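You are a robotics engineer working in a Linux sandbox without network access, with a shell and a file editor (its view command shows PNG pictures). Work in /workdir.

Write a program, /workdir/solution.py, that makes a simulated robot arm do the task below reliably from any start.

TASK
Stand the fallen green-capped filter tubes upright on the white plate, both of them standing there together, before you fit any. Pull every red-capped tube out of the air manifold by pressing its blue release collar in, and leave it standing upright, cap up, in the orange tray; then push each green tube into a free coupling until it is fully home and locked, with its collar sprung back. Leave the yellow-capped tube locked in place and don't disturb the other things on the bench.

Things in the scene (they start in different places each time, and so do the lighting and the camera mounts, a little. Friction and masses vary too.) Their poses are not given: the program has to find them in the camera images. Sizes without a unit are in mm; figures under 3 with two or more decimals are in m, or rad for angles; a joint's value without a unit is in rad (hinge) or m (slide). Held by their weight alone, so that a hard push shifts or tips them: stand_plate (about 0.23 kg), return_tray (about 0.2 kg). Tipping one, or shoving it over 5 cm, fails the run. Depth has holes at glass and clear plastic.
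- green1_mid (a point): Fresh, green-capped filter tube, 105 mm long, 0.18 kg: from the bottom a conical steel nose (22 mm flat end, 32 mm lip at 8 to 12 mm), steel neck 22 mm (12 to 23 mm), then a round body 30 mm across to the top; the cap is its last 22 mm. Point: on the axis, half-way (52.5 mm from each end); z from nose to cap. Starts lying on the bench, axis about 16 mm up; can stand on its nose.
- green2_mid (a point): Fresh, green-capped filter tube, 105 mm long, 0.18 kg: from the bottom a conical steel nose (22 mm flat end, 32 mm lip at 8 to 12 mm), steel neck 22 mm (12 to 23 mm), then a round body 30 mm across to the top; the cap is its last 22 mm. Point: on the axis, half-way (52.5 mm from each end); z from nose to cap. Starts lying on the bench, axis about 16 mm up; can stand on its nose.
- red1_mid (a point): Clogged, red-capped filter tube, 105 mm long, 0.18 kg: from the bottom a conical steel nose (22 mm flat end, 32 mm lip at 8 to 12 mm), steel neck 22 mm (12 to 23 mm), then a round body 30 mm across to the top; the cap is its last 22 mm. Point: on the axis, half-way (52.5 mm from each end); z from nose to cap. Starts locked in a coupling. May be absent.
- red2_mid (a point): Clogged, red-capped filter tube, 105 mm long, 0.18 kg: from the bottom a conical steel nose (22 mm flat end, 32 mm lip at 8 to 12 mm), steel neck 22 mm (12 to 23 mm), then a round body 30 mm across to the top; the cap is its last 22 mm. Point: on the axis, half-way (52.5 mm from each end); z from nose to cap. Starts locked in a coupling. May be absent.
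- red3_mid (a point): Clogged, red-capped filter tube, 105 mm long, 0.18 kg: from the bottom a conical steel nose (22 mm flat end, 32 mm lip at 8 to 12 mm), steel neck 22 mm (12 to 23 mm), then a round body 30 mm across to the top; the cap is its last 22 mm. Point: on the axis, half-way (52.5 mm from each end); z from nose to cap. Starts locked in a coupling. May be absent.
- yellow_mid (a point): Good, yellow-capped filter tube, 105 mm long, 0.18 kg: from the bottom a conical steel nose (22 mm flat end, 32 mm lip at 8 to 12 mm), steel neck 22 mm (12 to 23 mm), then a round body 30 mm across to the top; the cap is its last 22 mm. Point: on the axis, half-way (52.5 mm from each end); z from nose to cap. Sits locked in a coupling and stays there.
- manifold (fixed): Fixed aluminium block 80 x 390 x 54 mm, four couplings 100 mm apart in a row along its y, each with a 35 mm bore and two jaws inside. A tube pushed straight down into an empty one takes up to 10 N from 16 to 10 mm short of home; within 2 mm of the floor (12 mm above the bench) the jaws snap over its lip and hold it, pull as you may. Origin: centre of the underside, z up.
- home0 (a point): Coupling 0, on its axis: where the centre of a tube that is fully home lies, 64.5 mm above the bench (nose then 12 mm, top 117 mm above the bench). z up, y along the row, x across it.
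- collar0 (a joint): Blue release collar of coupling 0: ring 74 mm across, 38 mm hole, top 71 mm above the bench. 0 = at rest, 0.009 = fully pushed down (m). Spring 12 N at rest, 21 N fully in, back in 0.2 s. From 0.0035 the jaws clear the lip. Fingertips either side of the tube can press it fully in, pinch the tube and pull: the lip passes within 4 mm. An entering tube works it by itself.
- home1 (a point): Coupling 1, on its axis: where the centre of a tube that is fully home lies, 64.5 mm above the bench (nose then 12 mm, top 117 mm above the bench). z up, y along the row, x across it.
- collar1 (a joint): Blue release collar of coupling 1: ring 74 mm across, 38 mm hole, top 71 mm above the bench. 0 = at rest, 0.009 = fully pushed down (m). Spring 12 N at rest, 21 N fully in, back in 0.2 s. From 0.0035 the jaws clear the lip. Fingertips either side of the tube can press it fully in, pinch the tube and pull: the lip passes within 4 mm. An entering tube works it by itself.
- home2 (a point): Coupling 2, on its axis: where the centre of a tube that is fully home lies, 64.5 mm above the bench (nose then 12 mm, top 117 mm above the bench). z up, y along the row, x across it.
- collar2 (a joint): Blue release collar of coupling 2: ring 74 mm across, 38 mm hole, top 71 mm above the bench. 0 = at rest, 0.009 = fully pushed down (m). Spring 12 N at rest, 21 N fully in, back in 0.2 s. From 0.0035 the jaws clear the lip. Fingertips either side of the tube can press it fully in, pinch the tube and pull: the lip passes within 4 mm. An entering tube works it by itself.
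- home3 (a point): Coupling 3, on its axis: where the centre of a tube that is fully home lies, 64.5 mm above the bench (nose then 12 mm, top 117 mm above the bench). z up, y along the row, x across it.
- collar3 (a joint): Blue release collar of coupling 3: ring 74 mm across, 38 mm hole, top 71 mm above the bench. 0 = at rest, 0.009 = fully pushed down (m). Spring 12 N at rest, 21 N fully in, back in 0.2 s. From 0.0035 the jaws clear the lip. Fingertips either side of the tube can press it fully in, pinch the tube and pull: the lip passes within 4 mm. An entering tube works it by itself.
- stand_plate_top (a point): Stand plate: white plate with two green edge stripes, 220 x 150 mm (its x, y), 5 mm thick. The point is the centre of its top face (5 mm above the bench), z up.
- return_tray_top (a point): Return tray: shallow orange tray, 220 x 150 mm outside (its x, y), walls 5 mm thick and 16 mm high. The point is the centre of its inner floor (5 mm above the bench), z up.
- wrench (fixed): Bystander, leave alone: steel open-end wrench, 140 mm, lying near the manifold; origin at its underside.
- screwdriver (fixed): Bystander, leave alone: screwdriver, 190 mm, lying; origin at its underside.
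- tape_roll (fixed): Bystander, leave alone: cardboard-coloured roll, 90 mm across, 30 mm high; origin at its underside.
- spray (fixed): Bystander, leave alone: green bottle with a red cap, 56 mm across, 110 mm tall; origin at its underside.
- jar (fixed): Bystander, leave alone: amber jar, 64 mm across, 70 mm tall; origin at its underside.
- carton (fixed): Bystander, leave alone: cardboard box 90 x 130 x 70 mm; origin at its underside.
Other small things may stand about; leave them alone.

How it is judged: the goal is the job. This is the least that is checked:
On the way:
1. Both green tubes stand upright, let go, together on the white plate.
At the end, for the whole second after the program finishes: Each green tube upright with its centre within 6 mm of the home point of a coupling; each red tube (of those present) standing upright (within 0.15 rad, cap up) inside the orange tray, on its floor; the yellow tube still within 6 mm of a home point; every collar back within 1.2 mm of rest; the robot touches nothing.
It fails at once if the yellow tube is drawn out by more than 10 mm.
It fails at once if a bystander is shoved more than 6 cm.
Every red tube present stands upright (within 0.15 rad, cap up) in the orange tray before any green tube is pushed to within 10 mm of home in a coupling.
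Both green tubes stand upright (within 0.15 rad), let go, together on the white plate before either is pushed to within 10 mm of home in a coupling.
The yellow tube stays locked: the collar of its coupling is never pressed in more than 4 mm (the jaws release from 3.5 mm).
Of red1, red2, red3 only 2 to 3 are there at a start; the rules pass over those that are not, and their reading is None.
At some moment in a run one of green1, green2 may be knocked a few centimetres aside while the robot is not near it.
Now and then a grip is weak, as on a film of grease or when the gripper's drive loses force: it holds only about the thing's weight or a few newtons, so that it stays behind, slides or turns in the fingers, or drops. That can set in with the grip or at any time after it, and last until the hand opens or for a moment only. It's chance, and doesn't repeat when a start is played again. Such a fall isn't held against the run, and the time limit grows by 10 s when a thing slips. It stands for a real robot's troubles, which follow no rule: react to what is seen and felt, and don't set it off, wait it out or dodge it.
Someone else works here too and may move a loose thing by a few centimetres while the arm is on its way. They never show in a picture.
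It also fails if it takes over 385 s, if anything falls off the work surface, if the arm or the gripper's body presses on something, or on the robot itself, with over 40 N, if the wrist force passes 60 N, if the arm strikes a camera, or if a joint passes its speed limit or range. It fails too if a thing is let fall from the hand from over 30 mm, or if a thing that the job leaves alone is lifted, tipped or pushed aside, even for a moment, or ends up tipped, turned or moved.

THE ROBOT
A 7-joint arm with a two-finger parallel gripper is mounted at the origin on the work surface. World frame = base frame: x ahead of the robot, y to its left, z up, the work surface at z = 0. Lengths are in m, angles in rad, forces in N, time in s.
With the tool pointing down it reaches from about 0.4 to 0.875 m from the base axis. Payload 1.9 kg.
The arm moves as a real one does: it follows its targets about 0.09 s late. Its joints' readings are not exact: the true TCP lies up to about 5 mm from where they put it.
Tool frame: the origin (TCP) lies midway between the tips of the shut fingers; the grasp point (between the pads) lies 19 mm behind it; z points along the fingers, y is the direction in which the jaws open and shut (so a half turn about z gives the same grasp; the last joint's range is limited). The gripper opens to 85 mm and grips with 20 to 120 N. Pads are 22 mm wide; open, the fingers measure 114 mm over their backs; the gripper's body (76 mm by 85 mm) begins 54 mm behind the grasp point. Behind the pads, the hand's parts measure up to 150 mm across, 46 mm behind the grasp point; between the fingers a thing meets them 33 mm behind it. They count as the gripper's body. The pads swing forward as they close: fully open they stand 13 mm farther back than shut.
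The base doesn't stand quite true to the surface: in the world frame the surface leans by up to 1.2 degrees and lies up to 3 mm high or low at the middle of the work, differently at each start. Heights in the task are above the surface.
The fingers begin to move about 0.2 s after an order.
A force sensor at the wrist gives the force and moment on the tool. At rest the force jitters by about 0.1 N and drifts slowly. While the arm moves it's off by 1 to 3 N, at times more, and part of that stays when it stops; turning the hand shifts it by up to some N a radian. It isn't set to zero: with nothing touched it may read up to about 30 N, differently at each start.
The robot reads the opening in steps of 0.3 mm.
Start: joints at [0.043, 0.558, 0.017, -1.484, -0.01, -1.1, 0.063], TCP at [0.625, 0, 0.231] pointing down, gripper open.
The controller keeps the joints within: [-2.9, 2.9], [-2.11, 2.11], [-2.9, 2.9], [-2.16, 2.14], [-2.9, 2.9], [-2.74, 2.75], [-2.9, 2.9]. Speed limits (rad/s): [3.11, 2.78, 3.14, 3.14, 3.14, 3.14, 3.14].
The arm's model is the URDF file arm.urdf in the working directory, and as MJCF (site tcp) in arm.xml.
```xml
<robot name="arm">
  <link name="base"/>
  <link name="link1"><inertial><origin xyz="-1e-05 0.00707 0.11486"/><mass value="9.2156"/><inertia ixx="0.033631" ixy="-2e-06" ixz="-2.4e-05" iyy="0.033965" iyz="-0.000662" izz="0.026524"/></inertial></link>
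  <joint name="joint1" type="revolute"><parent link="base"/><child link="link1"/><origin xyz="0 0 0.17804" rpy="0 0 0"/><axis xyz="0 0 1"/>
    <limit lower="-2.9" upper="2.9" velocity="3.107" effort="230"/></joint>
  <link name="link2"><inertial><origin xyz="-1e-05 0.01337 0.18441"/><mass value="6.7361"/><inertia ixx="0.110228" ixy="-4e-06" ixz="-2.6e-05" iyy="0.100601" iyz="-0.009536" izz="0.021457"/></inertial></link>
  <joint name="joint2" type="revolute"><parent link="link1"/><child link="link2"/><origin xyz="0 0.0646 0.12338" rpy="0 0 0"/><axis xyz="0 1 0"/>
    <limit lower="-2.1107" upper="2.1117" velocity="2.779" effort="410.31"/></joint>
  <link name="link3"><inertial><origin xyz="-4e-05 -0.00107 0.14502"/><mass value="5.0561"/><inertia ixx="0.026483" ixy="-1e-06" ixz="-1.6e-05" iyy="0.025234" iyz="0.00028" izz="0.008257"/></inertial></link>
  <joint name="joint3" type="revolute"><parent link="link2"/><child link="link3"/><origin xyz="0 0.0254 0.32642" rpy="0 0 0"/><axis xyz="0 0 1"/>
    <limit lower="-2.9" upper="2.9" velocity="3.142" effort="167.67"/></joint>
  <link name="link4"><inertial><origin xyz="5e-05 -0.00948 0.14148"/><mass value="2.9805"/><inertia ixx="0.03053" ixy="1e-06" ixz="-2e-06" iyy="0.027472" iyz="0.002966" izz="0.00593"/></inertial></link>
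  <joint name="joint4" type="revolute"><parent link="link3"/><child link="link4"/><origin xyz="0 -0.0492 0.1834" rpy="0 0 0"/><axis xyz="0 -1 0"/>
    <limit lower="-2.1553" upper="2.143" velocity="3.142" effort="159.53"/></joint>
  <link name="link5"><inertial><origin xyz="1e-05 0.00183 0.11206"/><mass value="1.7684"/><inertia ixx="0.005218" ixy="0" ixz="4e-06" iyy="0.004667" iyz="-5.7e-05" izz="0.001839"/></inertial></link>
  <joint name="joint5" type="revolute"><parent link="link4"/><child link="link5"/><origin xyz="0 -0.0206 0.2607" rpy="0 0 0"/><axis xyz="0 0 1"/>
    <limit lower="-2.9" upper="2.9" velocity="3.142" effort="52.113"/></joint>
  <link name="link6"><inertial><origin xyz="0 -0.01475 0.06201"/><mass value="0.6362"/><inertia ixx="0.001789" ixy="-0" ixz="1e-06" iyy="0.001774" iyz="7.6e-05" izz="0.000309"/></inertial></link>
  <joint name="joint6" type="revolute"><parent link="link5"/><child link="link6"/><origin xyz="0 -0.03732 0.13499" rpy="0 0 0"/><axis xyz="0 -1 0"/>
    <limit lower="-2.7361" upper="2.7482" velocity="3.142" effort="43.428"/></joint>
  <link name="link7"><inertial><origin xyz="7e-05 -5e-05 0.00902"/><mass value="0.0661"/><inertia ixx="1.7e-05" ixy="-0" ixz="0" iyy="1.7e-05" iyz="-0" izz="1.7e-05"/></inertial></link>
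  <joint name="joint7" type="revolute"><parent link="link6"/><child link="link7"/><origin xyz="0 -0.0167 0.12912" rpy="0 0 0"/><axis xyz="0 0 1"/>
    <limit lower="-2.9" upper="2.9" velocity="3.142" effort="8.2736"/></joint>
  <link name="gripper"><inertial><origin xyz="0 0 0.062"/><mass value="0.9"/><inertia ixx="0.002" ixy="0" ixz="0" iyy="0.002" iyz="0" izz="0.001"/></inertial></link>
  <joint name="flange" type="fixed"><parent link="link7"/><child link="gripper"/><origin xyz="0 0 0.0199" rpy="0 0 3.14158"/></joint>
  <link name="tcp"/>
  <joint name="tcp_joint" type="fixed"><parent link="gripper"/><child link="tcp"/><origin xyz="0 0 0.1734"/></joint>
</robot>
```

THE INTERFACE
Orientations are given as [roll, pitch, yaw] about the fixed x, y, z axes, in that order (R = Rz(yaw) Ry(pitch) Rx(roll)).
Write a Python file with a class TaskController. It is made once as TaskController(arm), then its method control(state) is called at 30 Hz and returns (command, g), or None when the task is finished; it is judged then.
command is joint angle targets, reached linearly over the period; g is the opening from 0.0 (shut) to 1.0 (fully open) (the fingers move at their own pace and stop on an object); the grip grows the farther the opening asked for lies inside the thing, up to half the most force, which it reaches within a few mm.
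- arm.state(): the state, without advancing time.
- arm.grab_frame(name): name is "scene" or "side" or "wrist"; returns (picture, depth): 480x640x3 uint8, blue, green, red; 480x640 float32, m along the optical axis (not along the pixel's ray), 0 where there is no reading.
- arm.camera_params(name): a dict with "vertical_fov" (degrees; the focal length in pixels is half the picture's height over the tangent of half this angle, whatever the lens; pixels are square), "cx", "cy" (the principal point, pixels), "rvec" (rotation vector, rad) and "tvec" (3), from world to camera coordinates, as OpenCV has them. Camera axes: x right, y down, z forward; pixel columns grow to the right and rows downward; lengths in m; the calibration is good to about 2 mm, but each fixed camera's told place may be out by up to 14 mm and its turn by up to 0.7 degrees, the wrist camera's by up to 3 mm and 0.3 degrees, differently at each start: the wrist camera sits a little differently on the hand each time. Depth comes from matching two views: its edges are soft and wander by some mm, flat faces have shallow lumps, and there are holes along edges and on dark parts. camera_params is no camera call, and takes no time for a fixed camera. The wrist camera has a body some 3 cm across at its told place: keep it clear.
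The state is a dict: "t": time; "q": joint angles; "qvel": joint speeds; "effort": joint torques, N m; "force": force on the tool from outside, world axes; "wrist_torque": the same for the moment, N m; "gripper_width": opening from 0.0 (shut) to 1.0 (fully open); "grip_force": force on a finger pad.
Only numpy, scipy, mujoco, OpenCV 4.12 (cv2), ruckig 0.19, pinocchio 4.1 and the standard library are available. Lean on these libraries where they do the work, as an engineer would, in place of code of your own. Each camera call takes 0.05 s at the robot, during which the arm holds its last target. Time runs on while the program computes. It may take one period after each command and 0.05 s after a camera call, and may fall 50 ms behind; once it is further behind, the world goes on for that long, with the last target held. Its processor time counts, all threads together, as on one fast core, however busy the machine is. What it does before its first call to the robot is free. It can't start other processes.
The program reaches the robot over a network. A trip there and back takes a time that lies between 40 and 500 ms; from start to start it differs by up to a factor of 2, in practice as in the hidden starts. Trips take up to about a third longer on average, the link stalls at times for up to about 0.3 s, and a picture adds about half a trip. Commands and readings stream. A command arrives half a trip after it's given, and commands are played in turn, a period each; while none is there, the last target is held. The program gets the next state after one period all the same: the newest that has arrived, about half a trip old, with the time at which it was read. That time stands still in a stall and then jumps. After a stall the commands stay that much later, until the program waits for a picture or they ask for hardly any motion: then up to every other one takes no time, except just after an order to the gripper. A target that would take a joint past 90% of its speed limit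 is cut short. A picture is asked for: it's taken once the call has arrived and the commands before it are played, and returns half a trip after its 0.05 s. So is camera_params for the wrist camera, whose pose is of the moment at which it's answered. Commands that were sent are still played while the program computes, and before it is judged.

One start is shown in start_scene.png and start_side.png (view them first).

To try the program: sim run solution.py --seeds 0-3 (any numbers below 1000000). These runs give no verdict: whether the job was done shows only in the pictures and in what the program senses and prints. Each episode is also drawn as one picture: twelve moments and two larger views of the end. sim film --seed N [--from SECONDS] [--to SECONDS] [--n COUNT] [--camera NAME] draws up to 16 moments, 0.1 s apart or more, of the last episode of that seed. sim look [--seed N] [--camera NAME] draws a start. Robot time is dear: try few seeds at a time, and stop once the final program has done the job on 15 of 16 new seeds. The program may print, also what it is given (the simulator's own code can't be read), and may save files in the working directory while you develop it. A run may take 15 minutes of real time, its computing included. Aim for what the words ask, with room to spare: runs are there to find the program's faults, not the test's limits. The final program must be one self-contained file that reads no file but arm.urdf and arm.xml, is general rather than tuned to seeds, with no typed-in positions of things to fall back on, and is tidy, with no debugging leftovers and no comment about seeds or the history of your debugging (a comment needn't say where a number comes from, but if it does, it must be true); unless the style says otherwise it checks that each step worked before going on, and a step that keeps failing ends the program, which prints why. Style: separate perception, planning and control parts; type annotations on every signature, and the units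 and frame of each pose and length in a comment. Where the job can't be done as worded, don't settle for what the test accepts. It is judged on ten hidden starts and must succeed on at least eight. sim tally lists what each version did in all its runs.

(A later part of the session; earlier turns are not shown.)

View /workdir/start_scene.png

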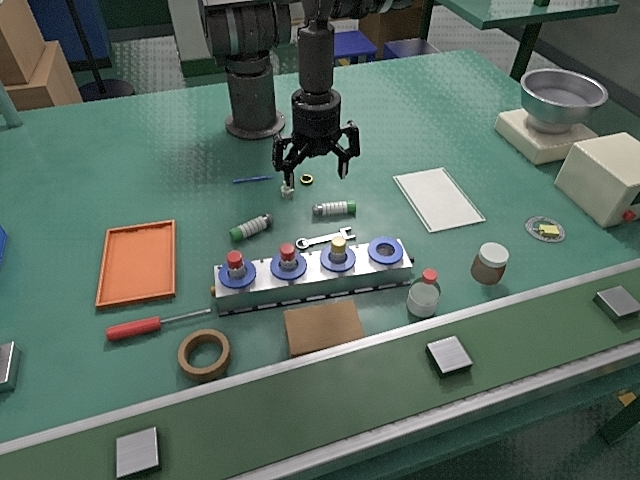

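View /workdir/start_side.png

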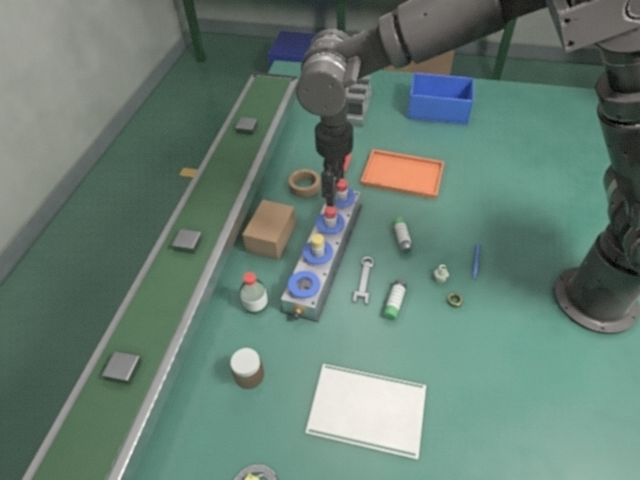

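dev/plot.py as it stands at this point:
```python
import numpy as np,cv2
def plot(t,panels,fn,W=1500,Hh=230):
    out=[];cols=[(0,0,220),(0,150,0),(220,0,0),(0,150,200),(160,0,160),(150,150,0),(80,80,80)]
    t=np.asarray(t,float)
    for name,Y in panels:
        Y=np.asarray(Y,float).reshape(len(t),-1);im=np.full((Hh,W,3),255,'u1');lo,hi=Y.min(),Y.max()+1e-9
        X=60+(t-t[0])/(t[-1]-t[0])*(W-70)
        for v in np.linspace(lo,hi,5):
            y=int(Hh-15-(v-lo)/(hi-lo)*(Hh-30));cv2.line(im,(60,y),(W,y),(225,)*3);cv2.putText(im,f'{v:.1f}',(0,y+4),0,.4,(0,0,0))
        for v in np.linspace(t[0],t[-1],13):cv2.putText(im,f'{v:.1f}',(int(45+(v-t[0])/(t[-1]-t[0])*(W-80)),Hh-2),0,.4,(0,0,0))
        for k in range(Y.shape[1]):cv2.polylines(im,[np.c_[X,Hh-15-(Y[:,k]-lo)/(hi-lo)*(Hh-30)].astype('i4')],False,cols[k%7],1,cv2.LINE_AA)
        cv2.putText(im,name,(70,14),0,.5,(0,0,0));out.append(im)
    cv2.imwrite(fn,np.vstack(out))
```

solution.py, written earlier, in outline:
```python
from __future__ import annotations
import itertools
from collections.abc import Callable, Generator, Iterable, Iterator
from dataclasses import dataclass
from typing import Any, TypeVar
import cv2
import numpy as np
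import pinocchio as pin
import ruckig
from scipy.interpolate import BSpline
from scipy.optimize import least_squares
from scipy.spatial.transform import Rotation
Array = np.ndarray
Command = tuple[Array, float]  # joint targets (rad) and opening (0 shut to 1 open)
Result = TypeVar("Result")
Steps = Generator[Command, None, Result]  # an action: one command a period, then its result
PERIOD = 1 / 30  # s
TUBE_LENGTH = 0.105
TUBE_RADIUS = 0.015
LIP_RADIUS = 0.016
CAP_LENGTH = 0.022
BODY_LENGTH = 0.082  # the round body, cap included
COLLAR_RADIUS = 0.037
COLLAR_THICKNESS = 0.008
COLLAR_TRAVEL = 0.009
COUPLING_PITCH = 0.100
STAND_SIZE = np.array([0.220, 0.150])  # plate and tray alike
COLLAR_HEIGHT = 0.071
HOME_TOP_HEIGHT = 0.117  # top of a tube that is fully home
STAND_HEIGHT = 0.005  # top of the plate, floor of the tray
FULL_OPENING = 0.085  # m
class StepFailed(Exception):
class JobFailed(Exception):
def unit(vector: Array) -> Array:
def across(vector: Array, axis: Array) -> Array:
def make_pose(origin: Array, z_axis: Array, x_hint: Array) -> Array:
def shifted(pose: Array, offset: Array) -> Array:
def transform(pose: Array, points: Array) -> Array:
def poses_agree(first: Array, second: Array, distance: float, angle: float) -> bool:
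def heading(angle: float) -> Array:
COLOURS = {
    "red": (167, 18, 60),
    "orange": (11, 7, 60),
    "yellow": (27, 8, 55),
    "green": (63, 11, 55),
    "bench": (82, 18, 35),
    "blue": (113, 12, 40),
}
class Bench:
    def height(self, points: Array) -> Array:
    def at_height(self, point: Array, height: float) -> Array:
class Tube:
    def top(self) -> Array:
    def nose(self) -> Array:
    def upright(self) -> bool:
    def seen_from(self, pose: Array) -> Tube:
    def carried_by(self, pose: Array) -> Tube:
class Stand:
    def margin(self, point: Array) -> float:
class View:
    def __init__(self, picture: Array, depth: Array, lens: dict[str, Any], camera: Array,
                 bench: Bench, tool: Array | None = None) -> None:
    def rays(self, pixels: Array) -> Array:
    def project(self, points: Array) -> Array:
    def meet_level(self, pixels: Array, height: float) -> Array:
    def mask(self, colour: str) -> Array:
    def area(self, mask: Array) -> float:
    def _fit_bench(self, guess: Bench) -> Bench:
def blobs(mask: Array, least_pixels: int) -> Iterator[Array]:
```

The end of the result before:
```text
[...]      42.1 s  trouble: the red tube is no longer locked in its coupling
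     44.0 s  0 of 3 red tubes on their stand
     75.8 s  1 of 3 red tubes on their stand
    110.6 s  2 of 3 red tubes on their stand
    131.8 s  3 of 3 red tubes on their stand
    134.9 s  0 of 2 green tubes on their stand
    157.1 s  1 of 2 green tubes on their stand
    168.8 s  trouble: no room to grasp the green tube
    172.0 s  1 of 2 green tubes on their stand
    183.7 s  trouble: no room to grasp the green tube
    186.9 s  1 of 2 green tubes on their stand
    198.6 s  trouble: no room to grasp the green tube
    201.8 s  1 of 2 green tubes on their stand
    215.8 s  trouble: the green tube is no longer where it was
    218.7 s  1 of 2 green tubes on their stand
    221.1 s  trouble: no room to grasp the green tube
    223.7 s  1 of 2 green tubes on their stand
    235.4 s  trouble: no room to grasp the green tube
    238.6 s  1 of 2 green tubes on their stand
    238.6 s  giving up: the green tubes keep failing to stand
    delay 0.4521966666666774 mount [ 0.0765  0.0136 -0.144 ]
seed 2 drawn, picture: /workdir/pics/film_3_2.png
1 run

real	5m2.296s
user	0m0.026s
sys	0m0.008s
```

```bash
cd /workdir; cat > dev/tools.py <<'E'
import sys,glob,pickle;sys.path[:0]=['dev','.']
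from solution import *
from plot import plot
np.set_printoptions(precision=4,suppress=True,linewidth=200)
def log(d):
    L=[];f=open(d+'/log.pkl','rb')
    while True:
        try:L+=pickle.load(f)
        except Exception:return L
def load(fn):
    r=pickle.load(open(fn,'rb'));v=View(r['im'],r['d'],r['lens'],r['cam'],Bench(*r['bench']),r['tool']);v.r=r;return v
def views(d,a=0,b=999):return [f for f in sorted(glob.glob(d+'/v*.pkl')) if a<=float(f[-9:-4])<=b]
def sheet(d,a,b,fn='m2.png',cols=4,s=.6):
    I=[]
    for f in views(d,a,b):
        r=pickle.load(open(f,'rb'));im=cv2.resize(r['im'],None,fx=s,fy=s,interpolation=cv2.INTER_AREA);cv2.putText(im,f[-9:-4]+' '+'/'.join(r['tag'].split('/')[-4:-2]),(3,15),0,.5,(0,255,255),1);I.append(im)
    while len(I)%cols:I.append(I[0]*0)
    cv2.imwrite(fn,np.vstack([np.hstack(I[i:i+cols]) for i in range(0,len(I),cols)]))
def show(d,a,b,fn='m.png'):
    L=[l for l in log(d) if a<=l['t']<=b];g=lambda k:np.array([l[k] for l in L]);m=g('meas');c=g('cmd');i=m[:,2].argmin()
    plot(g('t'),[('xy cmd(r,g) meas(b,o)',(1e3*np.c_[(c-m[i])[:,:2],(m-m[i])[:,:2]]).clip(-8,8)),('z',(1e3*np.c_[c[:,2],m[:,2]]).clip(0,m[i,2]*1e3+70)),('F',g('force')-g('force')[0]),('grip',np.c_[g('grip_force'),85*g('gripper_width')].clip(0,70))],fn)
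def peaks(d):
    L=log(d);f0=np.array(L[0]['force']);k=0
    for tag,grp in itertools.groupby(L,key=lambda l:l['tag']):
        G=list(grp);F=np.array([l['force'] for l in G])-f0;n=np.linalg.norm(F,axis=1)
        if n.max()>12:print(f"{G[0]['t']:6.1f}-{G[-1]['t']:6.1f} {n.max():5.1f}",F[n.argmax()].round(1),'/'.join(tag.split('/')[-3:]))
E
python3 -c "
from dev.tools import *
d=glob.glob('data/r224219256*')[0];peaks(d);show(d,16,25);sheet(d,13,175,cols=6,s=.45);show(d,92,110,'m3.png')"
```

View /workdir/m.png

View /workdir/m2.png

```text
  18.1-  20.8  19.9 [-3.4  1.6 19.6] pull_out/press_collar/push
  20.9-  21.5  32.5 [-4.1  4.4 31.9] pull_out/move_fingers/wait
  21.6-  23.3  32.7 [-3.8  4.7 32.2] bring_to_stand/pull_out/push
  23.3-  24.0  50.7 [  5.4  -5.6 -50.1] let_go/move_fingers/wait
  31.3-  34.1  20.0 [-2.8  1.4 19.8] pull_out/press_collar/push
  34.2-  34.8  28.0 [-2.6  1.3 27.8] pull_out/move_fingers/wait
  34.8-  36.5  28.2 [-2.9  1.4 28. ] bring_to_stand/pull_out/push
  36.5-  37.3  38.7 [  2.5  -2.8 -38.6] let_go/move_fingers/wait
  48.6-  51.5  19.8 [-3.6  0.1 19.5] pull_out/press_collar/push
  51.5-  52.2  30.1 [-3.1  3.8 29.7] pull_out/move_fingers/wait
  52.2-  61.9  30.3 [-3.1  4.  29.9] bring_to_stand/pull_out/push
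  80.8-  85.2  21.5 [-6.8  3.3 20.2] pull_out/press_collar/push
  85.3-  85.9  29.2 [-4.   1.5 28.9] pull_out/move_fingers/wait
  86.0-  95.8  29.5 [-4.   1.7 29.1] bring_to_stand/pull_out/push
 116.9- 118.0  30.9 [  1.6  -1.  -30.8] pick_up/move_straight/follow
```

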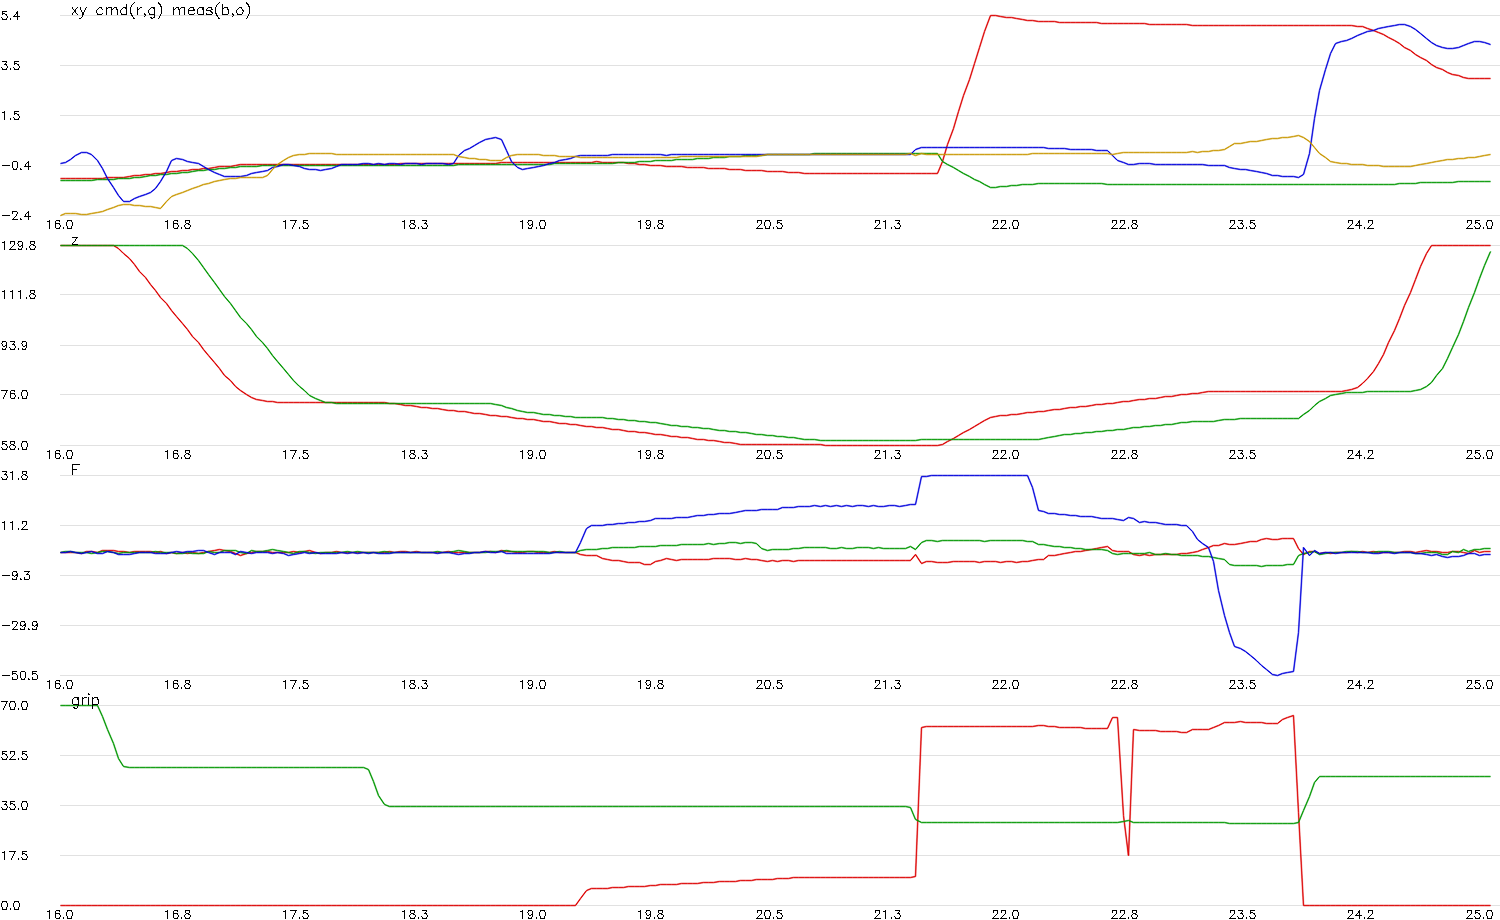

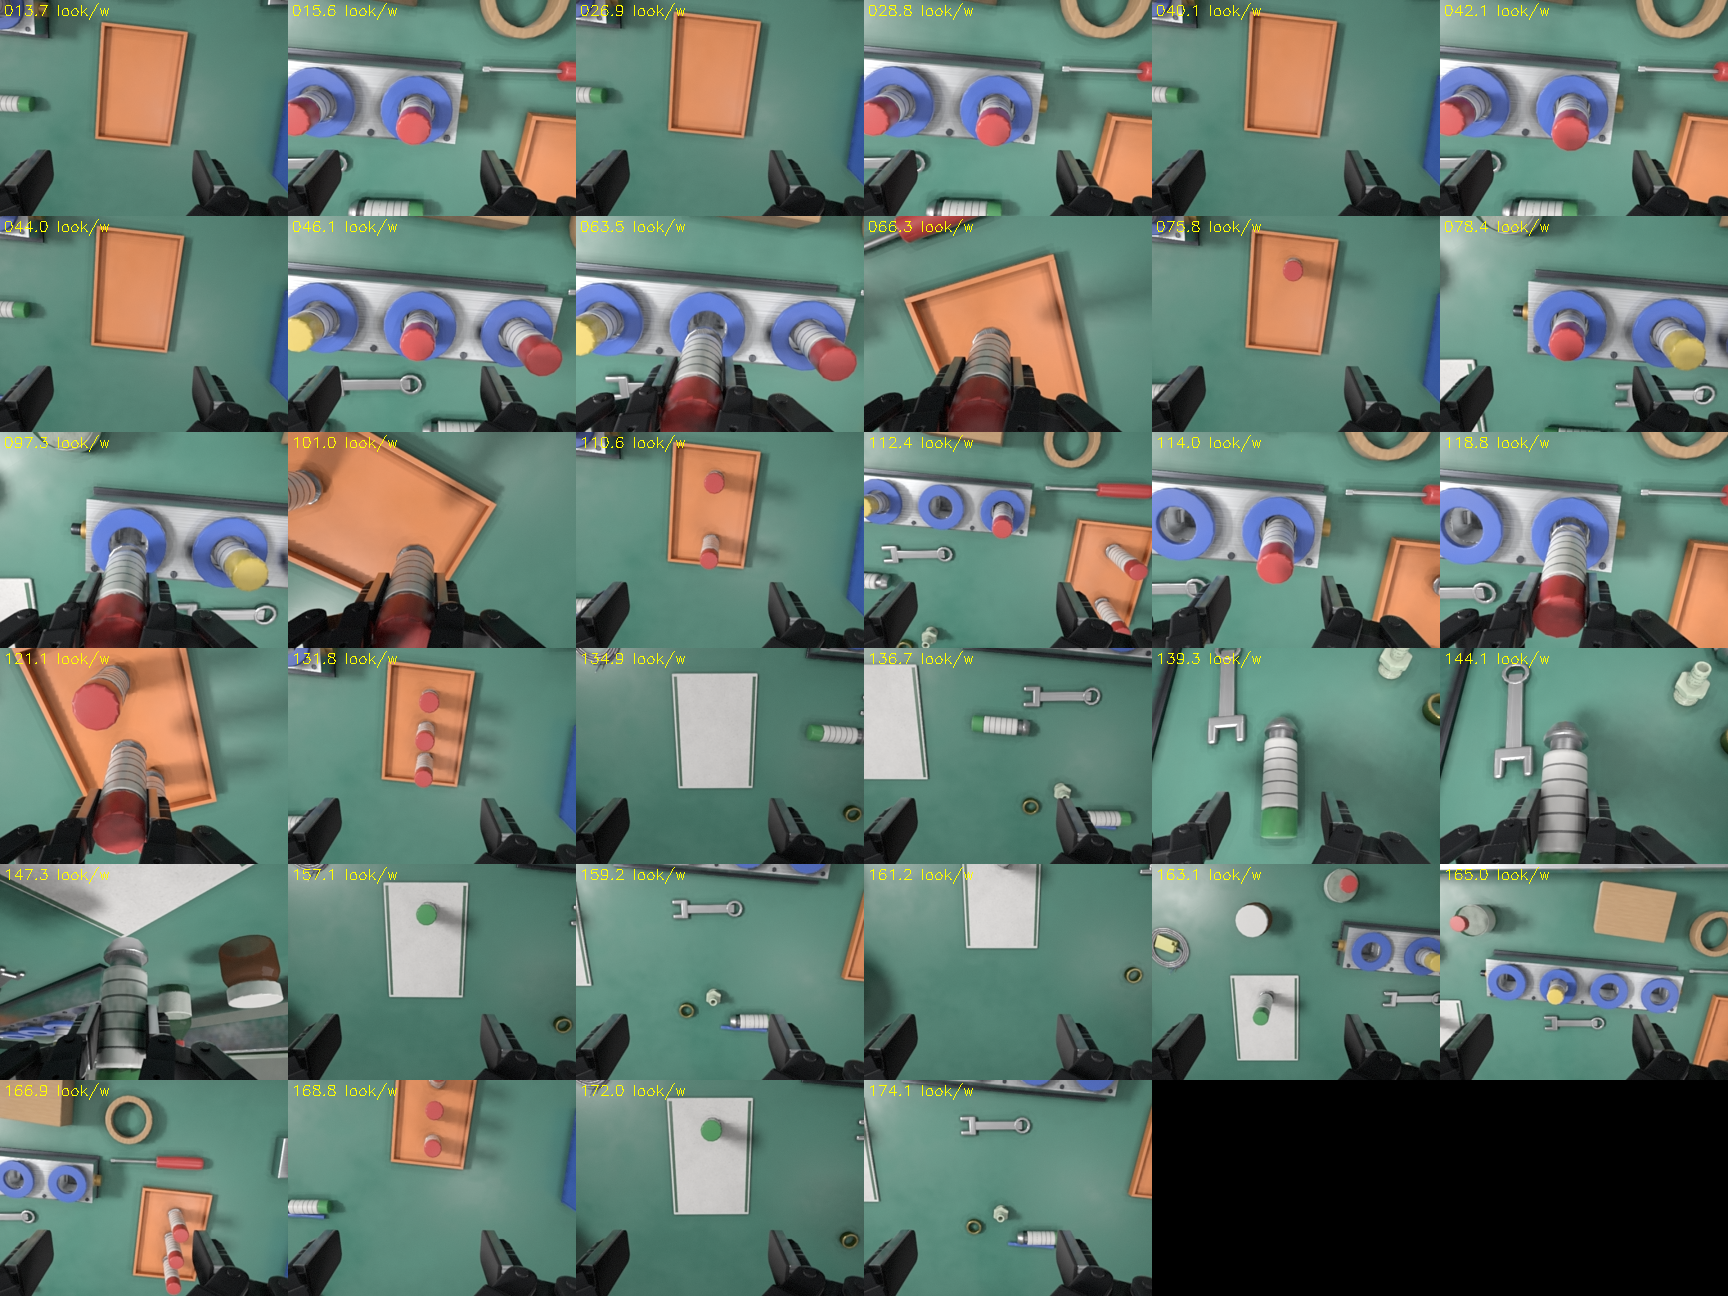

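```bash
cd /workdir; sim film --seed 2 --from 52 --to 84 --n 16 --camera side; sim film --seed 1 --from 38 --to 46 --n 9 --camera side; python3 -c "
from dev.tools import *
d=glob.glob('data/r224219256*')[0]
for f in views(d):
    v=load(f);t=find_tubes(v,'green')
    if t:print(f[-9:],[(x.centre,x.axis) for x in t])
show(d,31,38,'m.png');show(d,49,76,'m3.png')
"
```

```text
picture: /workdir/pics/part_0_2.png
picture: /workdir/pics/part_1_1.png
009.6.pkl [(array([ 0.4769, -0.1078,  0.0125]), array([-0.0514, -0.9983, -0.0269]))]
013.7.pkl [(array([ 0.475 , -0.1131,  0.0111]), array([-0.0449, -0.9989, -0.0131]))]
026.9.pkl [(array([ 0.4749, -0.1131,  0.0112]), array([-0.0564, -0.9983, -0.0167]))]
040.1.pkl [(array([ 0.475 , -0.1128,  0.0115]), array([-0.0559, -0.9981, -0.0271]))]
134.9.pkl [(array([0.5032, 0.1255, 0.0171]), array([0.0693, 0.9974, 0.0211]))]
136.7.pkl [(array([0.5006, 0.1272, 0.0162]), array([0.0802, 0.9968, 0.0034])), (array([ 0.3053, -0.0926,  0.0111]), array([ 0.0135, -0.9995, -0.0287]))]
139.3.pkl [(array([0.4999, 0.1312, 0.0154]), array([0.0785, 0.9969, 0.0071]))]
157.1.pkl [(array([0.5614, 0.3448, 0.0611]), array([-0.0089, -0.0137,  0.9999]))]
163.1.pkl [(array([0.5604, 0.3457, 0.063 ]), array([-0.0121, -0.0167,  0.9998]))]
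168.8.pkl [(array([ 0.2994, -0.0907,  0.0097]), array([ 0.0132, -0.9994, -0.0307]))]
172.0.pkl [(array([0.5619, 0.347 , 0.0632]), array([-0.0119, -0.016 ,  0.9998]))]
178.1.pkl [(array([0.5611, 0.3452, 0.0636]), array([-0.0127, -0.0178,  0.9998]))]
183.7.pkl [(array([ 0.3001, -0.09  ,  0.0094]), array([ 0.0136, -0.9996, -0.0248]))]
186.9.pkl [(array([0.562 , 0.3471, 0.0632]), array([-0.0117, -0.0161,  0.9998]))]
192.9.pkl [(array([0.5614, 0.3443, 0.0634]), array([-0.0132, -0.0169,  0.9998]))]
198.6.pkl [(array([ 0.3003, -0.0901,  0.0093]), array([ 0.0126, -0.9997, -0.0223]))]
201.8.pkl [(array([0.562 , 0.3471, 0.0631]), array([-0.0119, -0.0161,  0.9998]))]
207.8.pkl [(array([0.5604, 0.3467, 0.0637]), array([-0.0124, -0.0186,  0.9997]))]
213.5.pkl [(array([ 0.2998, -0.0898,  0.0093]), array([ 0.0255, -0.9992, -0.0311]))]
218.7.pkl [(array([0.5621, 0.3468, 0.0636]), array([-0.0128, -0.015 ,  0.9998]))]
221.1.pkl [(array([ 0.3034, -0.0891,  0.0117]), array([-0.0322, -0.9992, -0.0219]))]
223.7.pkl [(array([0.5618, 0.3462, 0.0626]), array([-0.0116, -0.0139,  0.9998]))]
229.8.pkl [(array([0.5614, 0.3448, 0.0637]), array([-0.0131, -0.0175,  0.9998]))]
235.4.pkl [(array([ 0.2998, -0.0899,  0.0096]), array([ 0.0072, -0.9996, -0.0278]))]
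238.6.pkl [(array([0.562 , 0.347 , 0.0631]), array([-0.0118, -0.016 ,  0.9998]))]
```

View /workdir/pics/part_0_2.png

View /workdir/pics/part_1_1.png

View /workdir/m.png

View /workdir/m3.png

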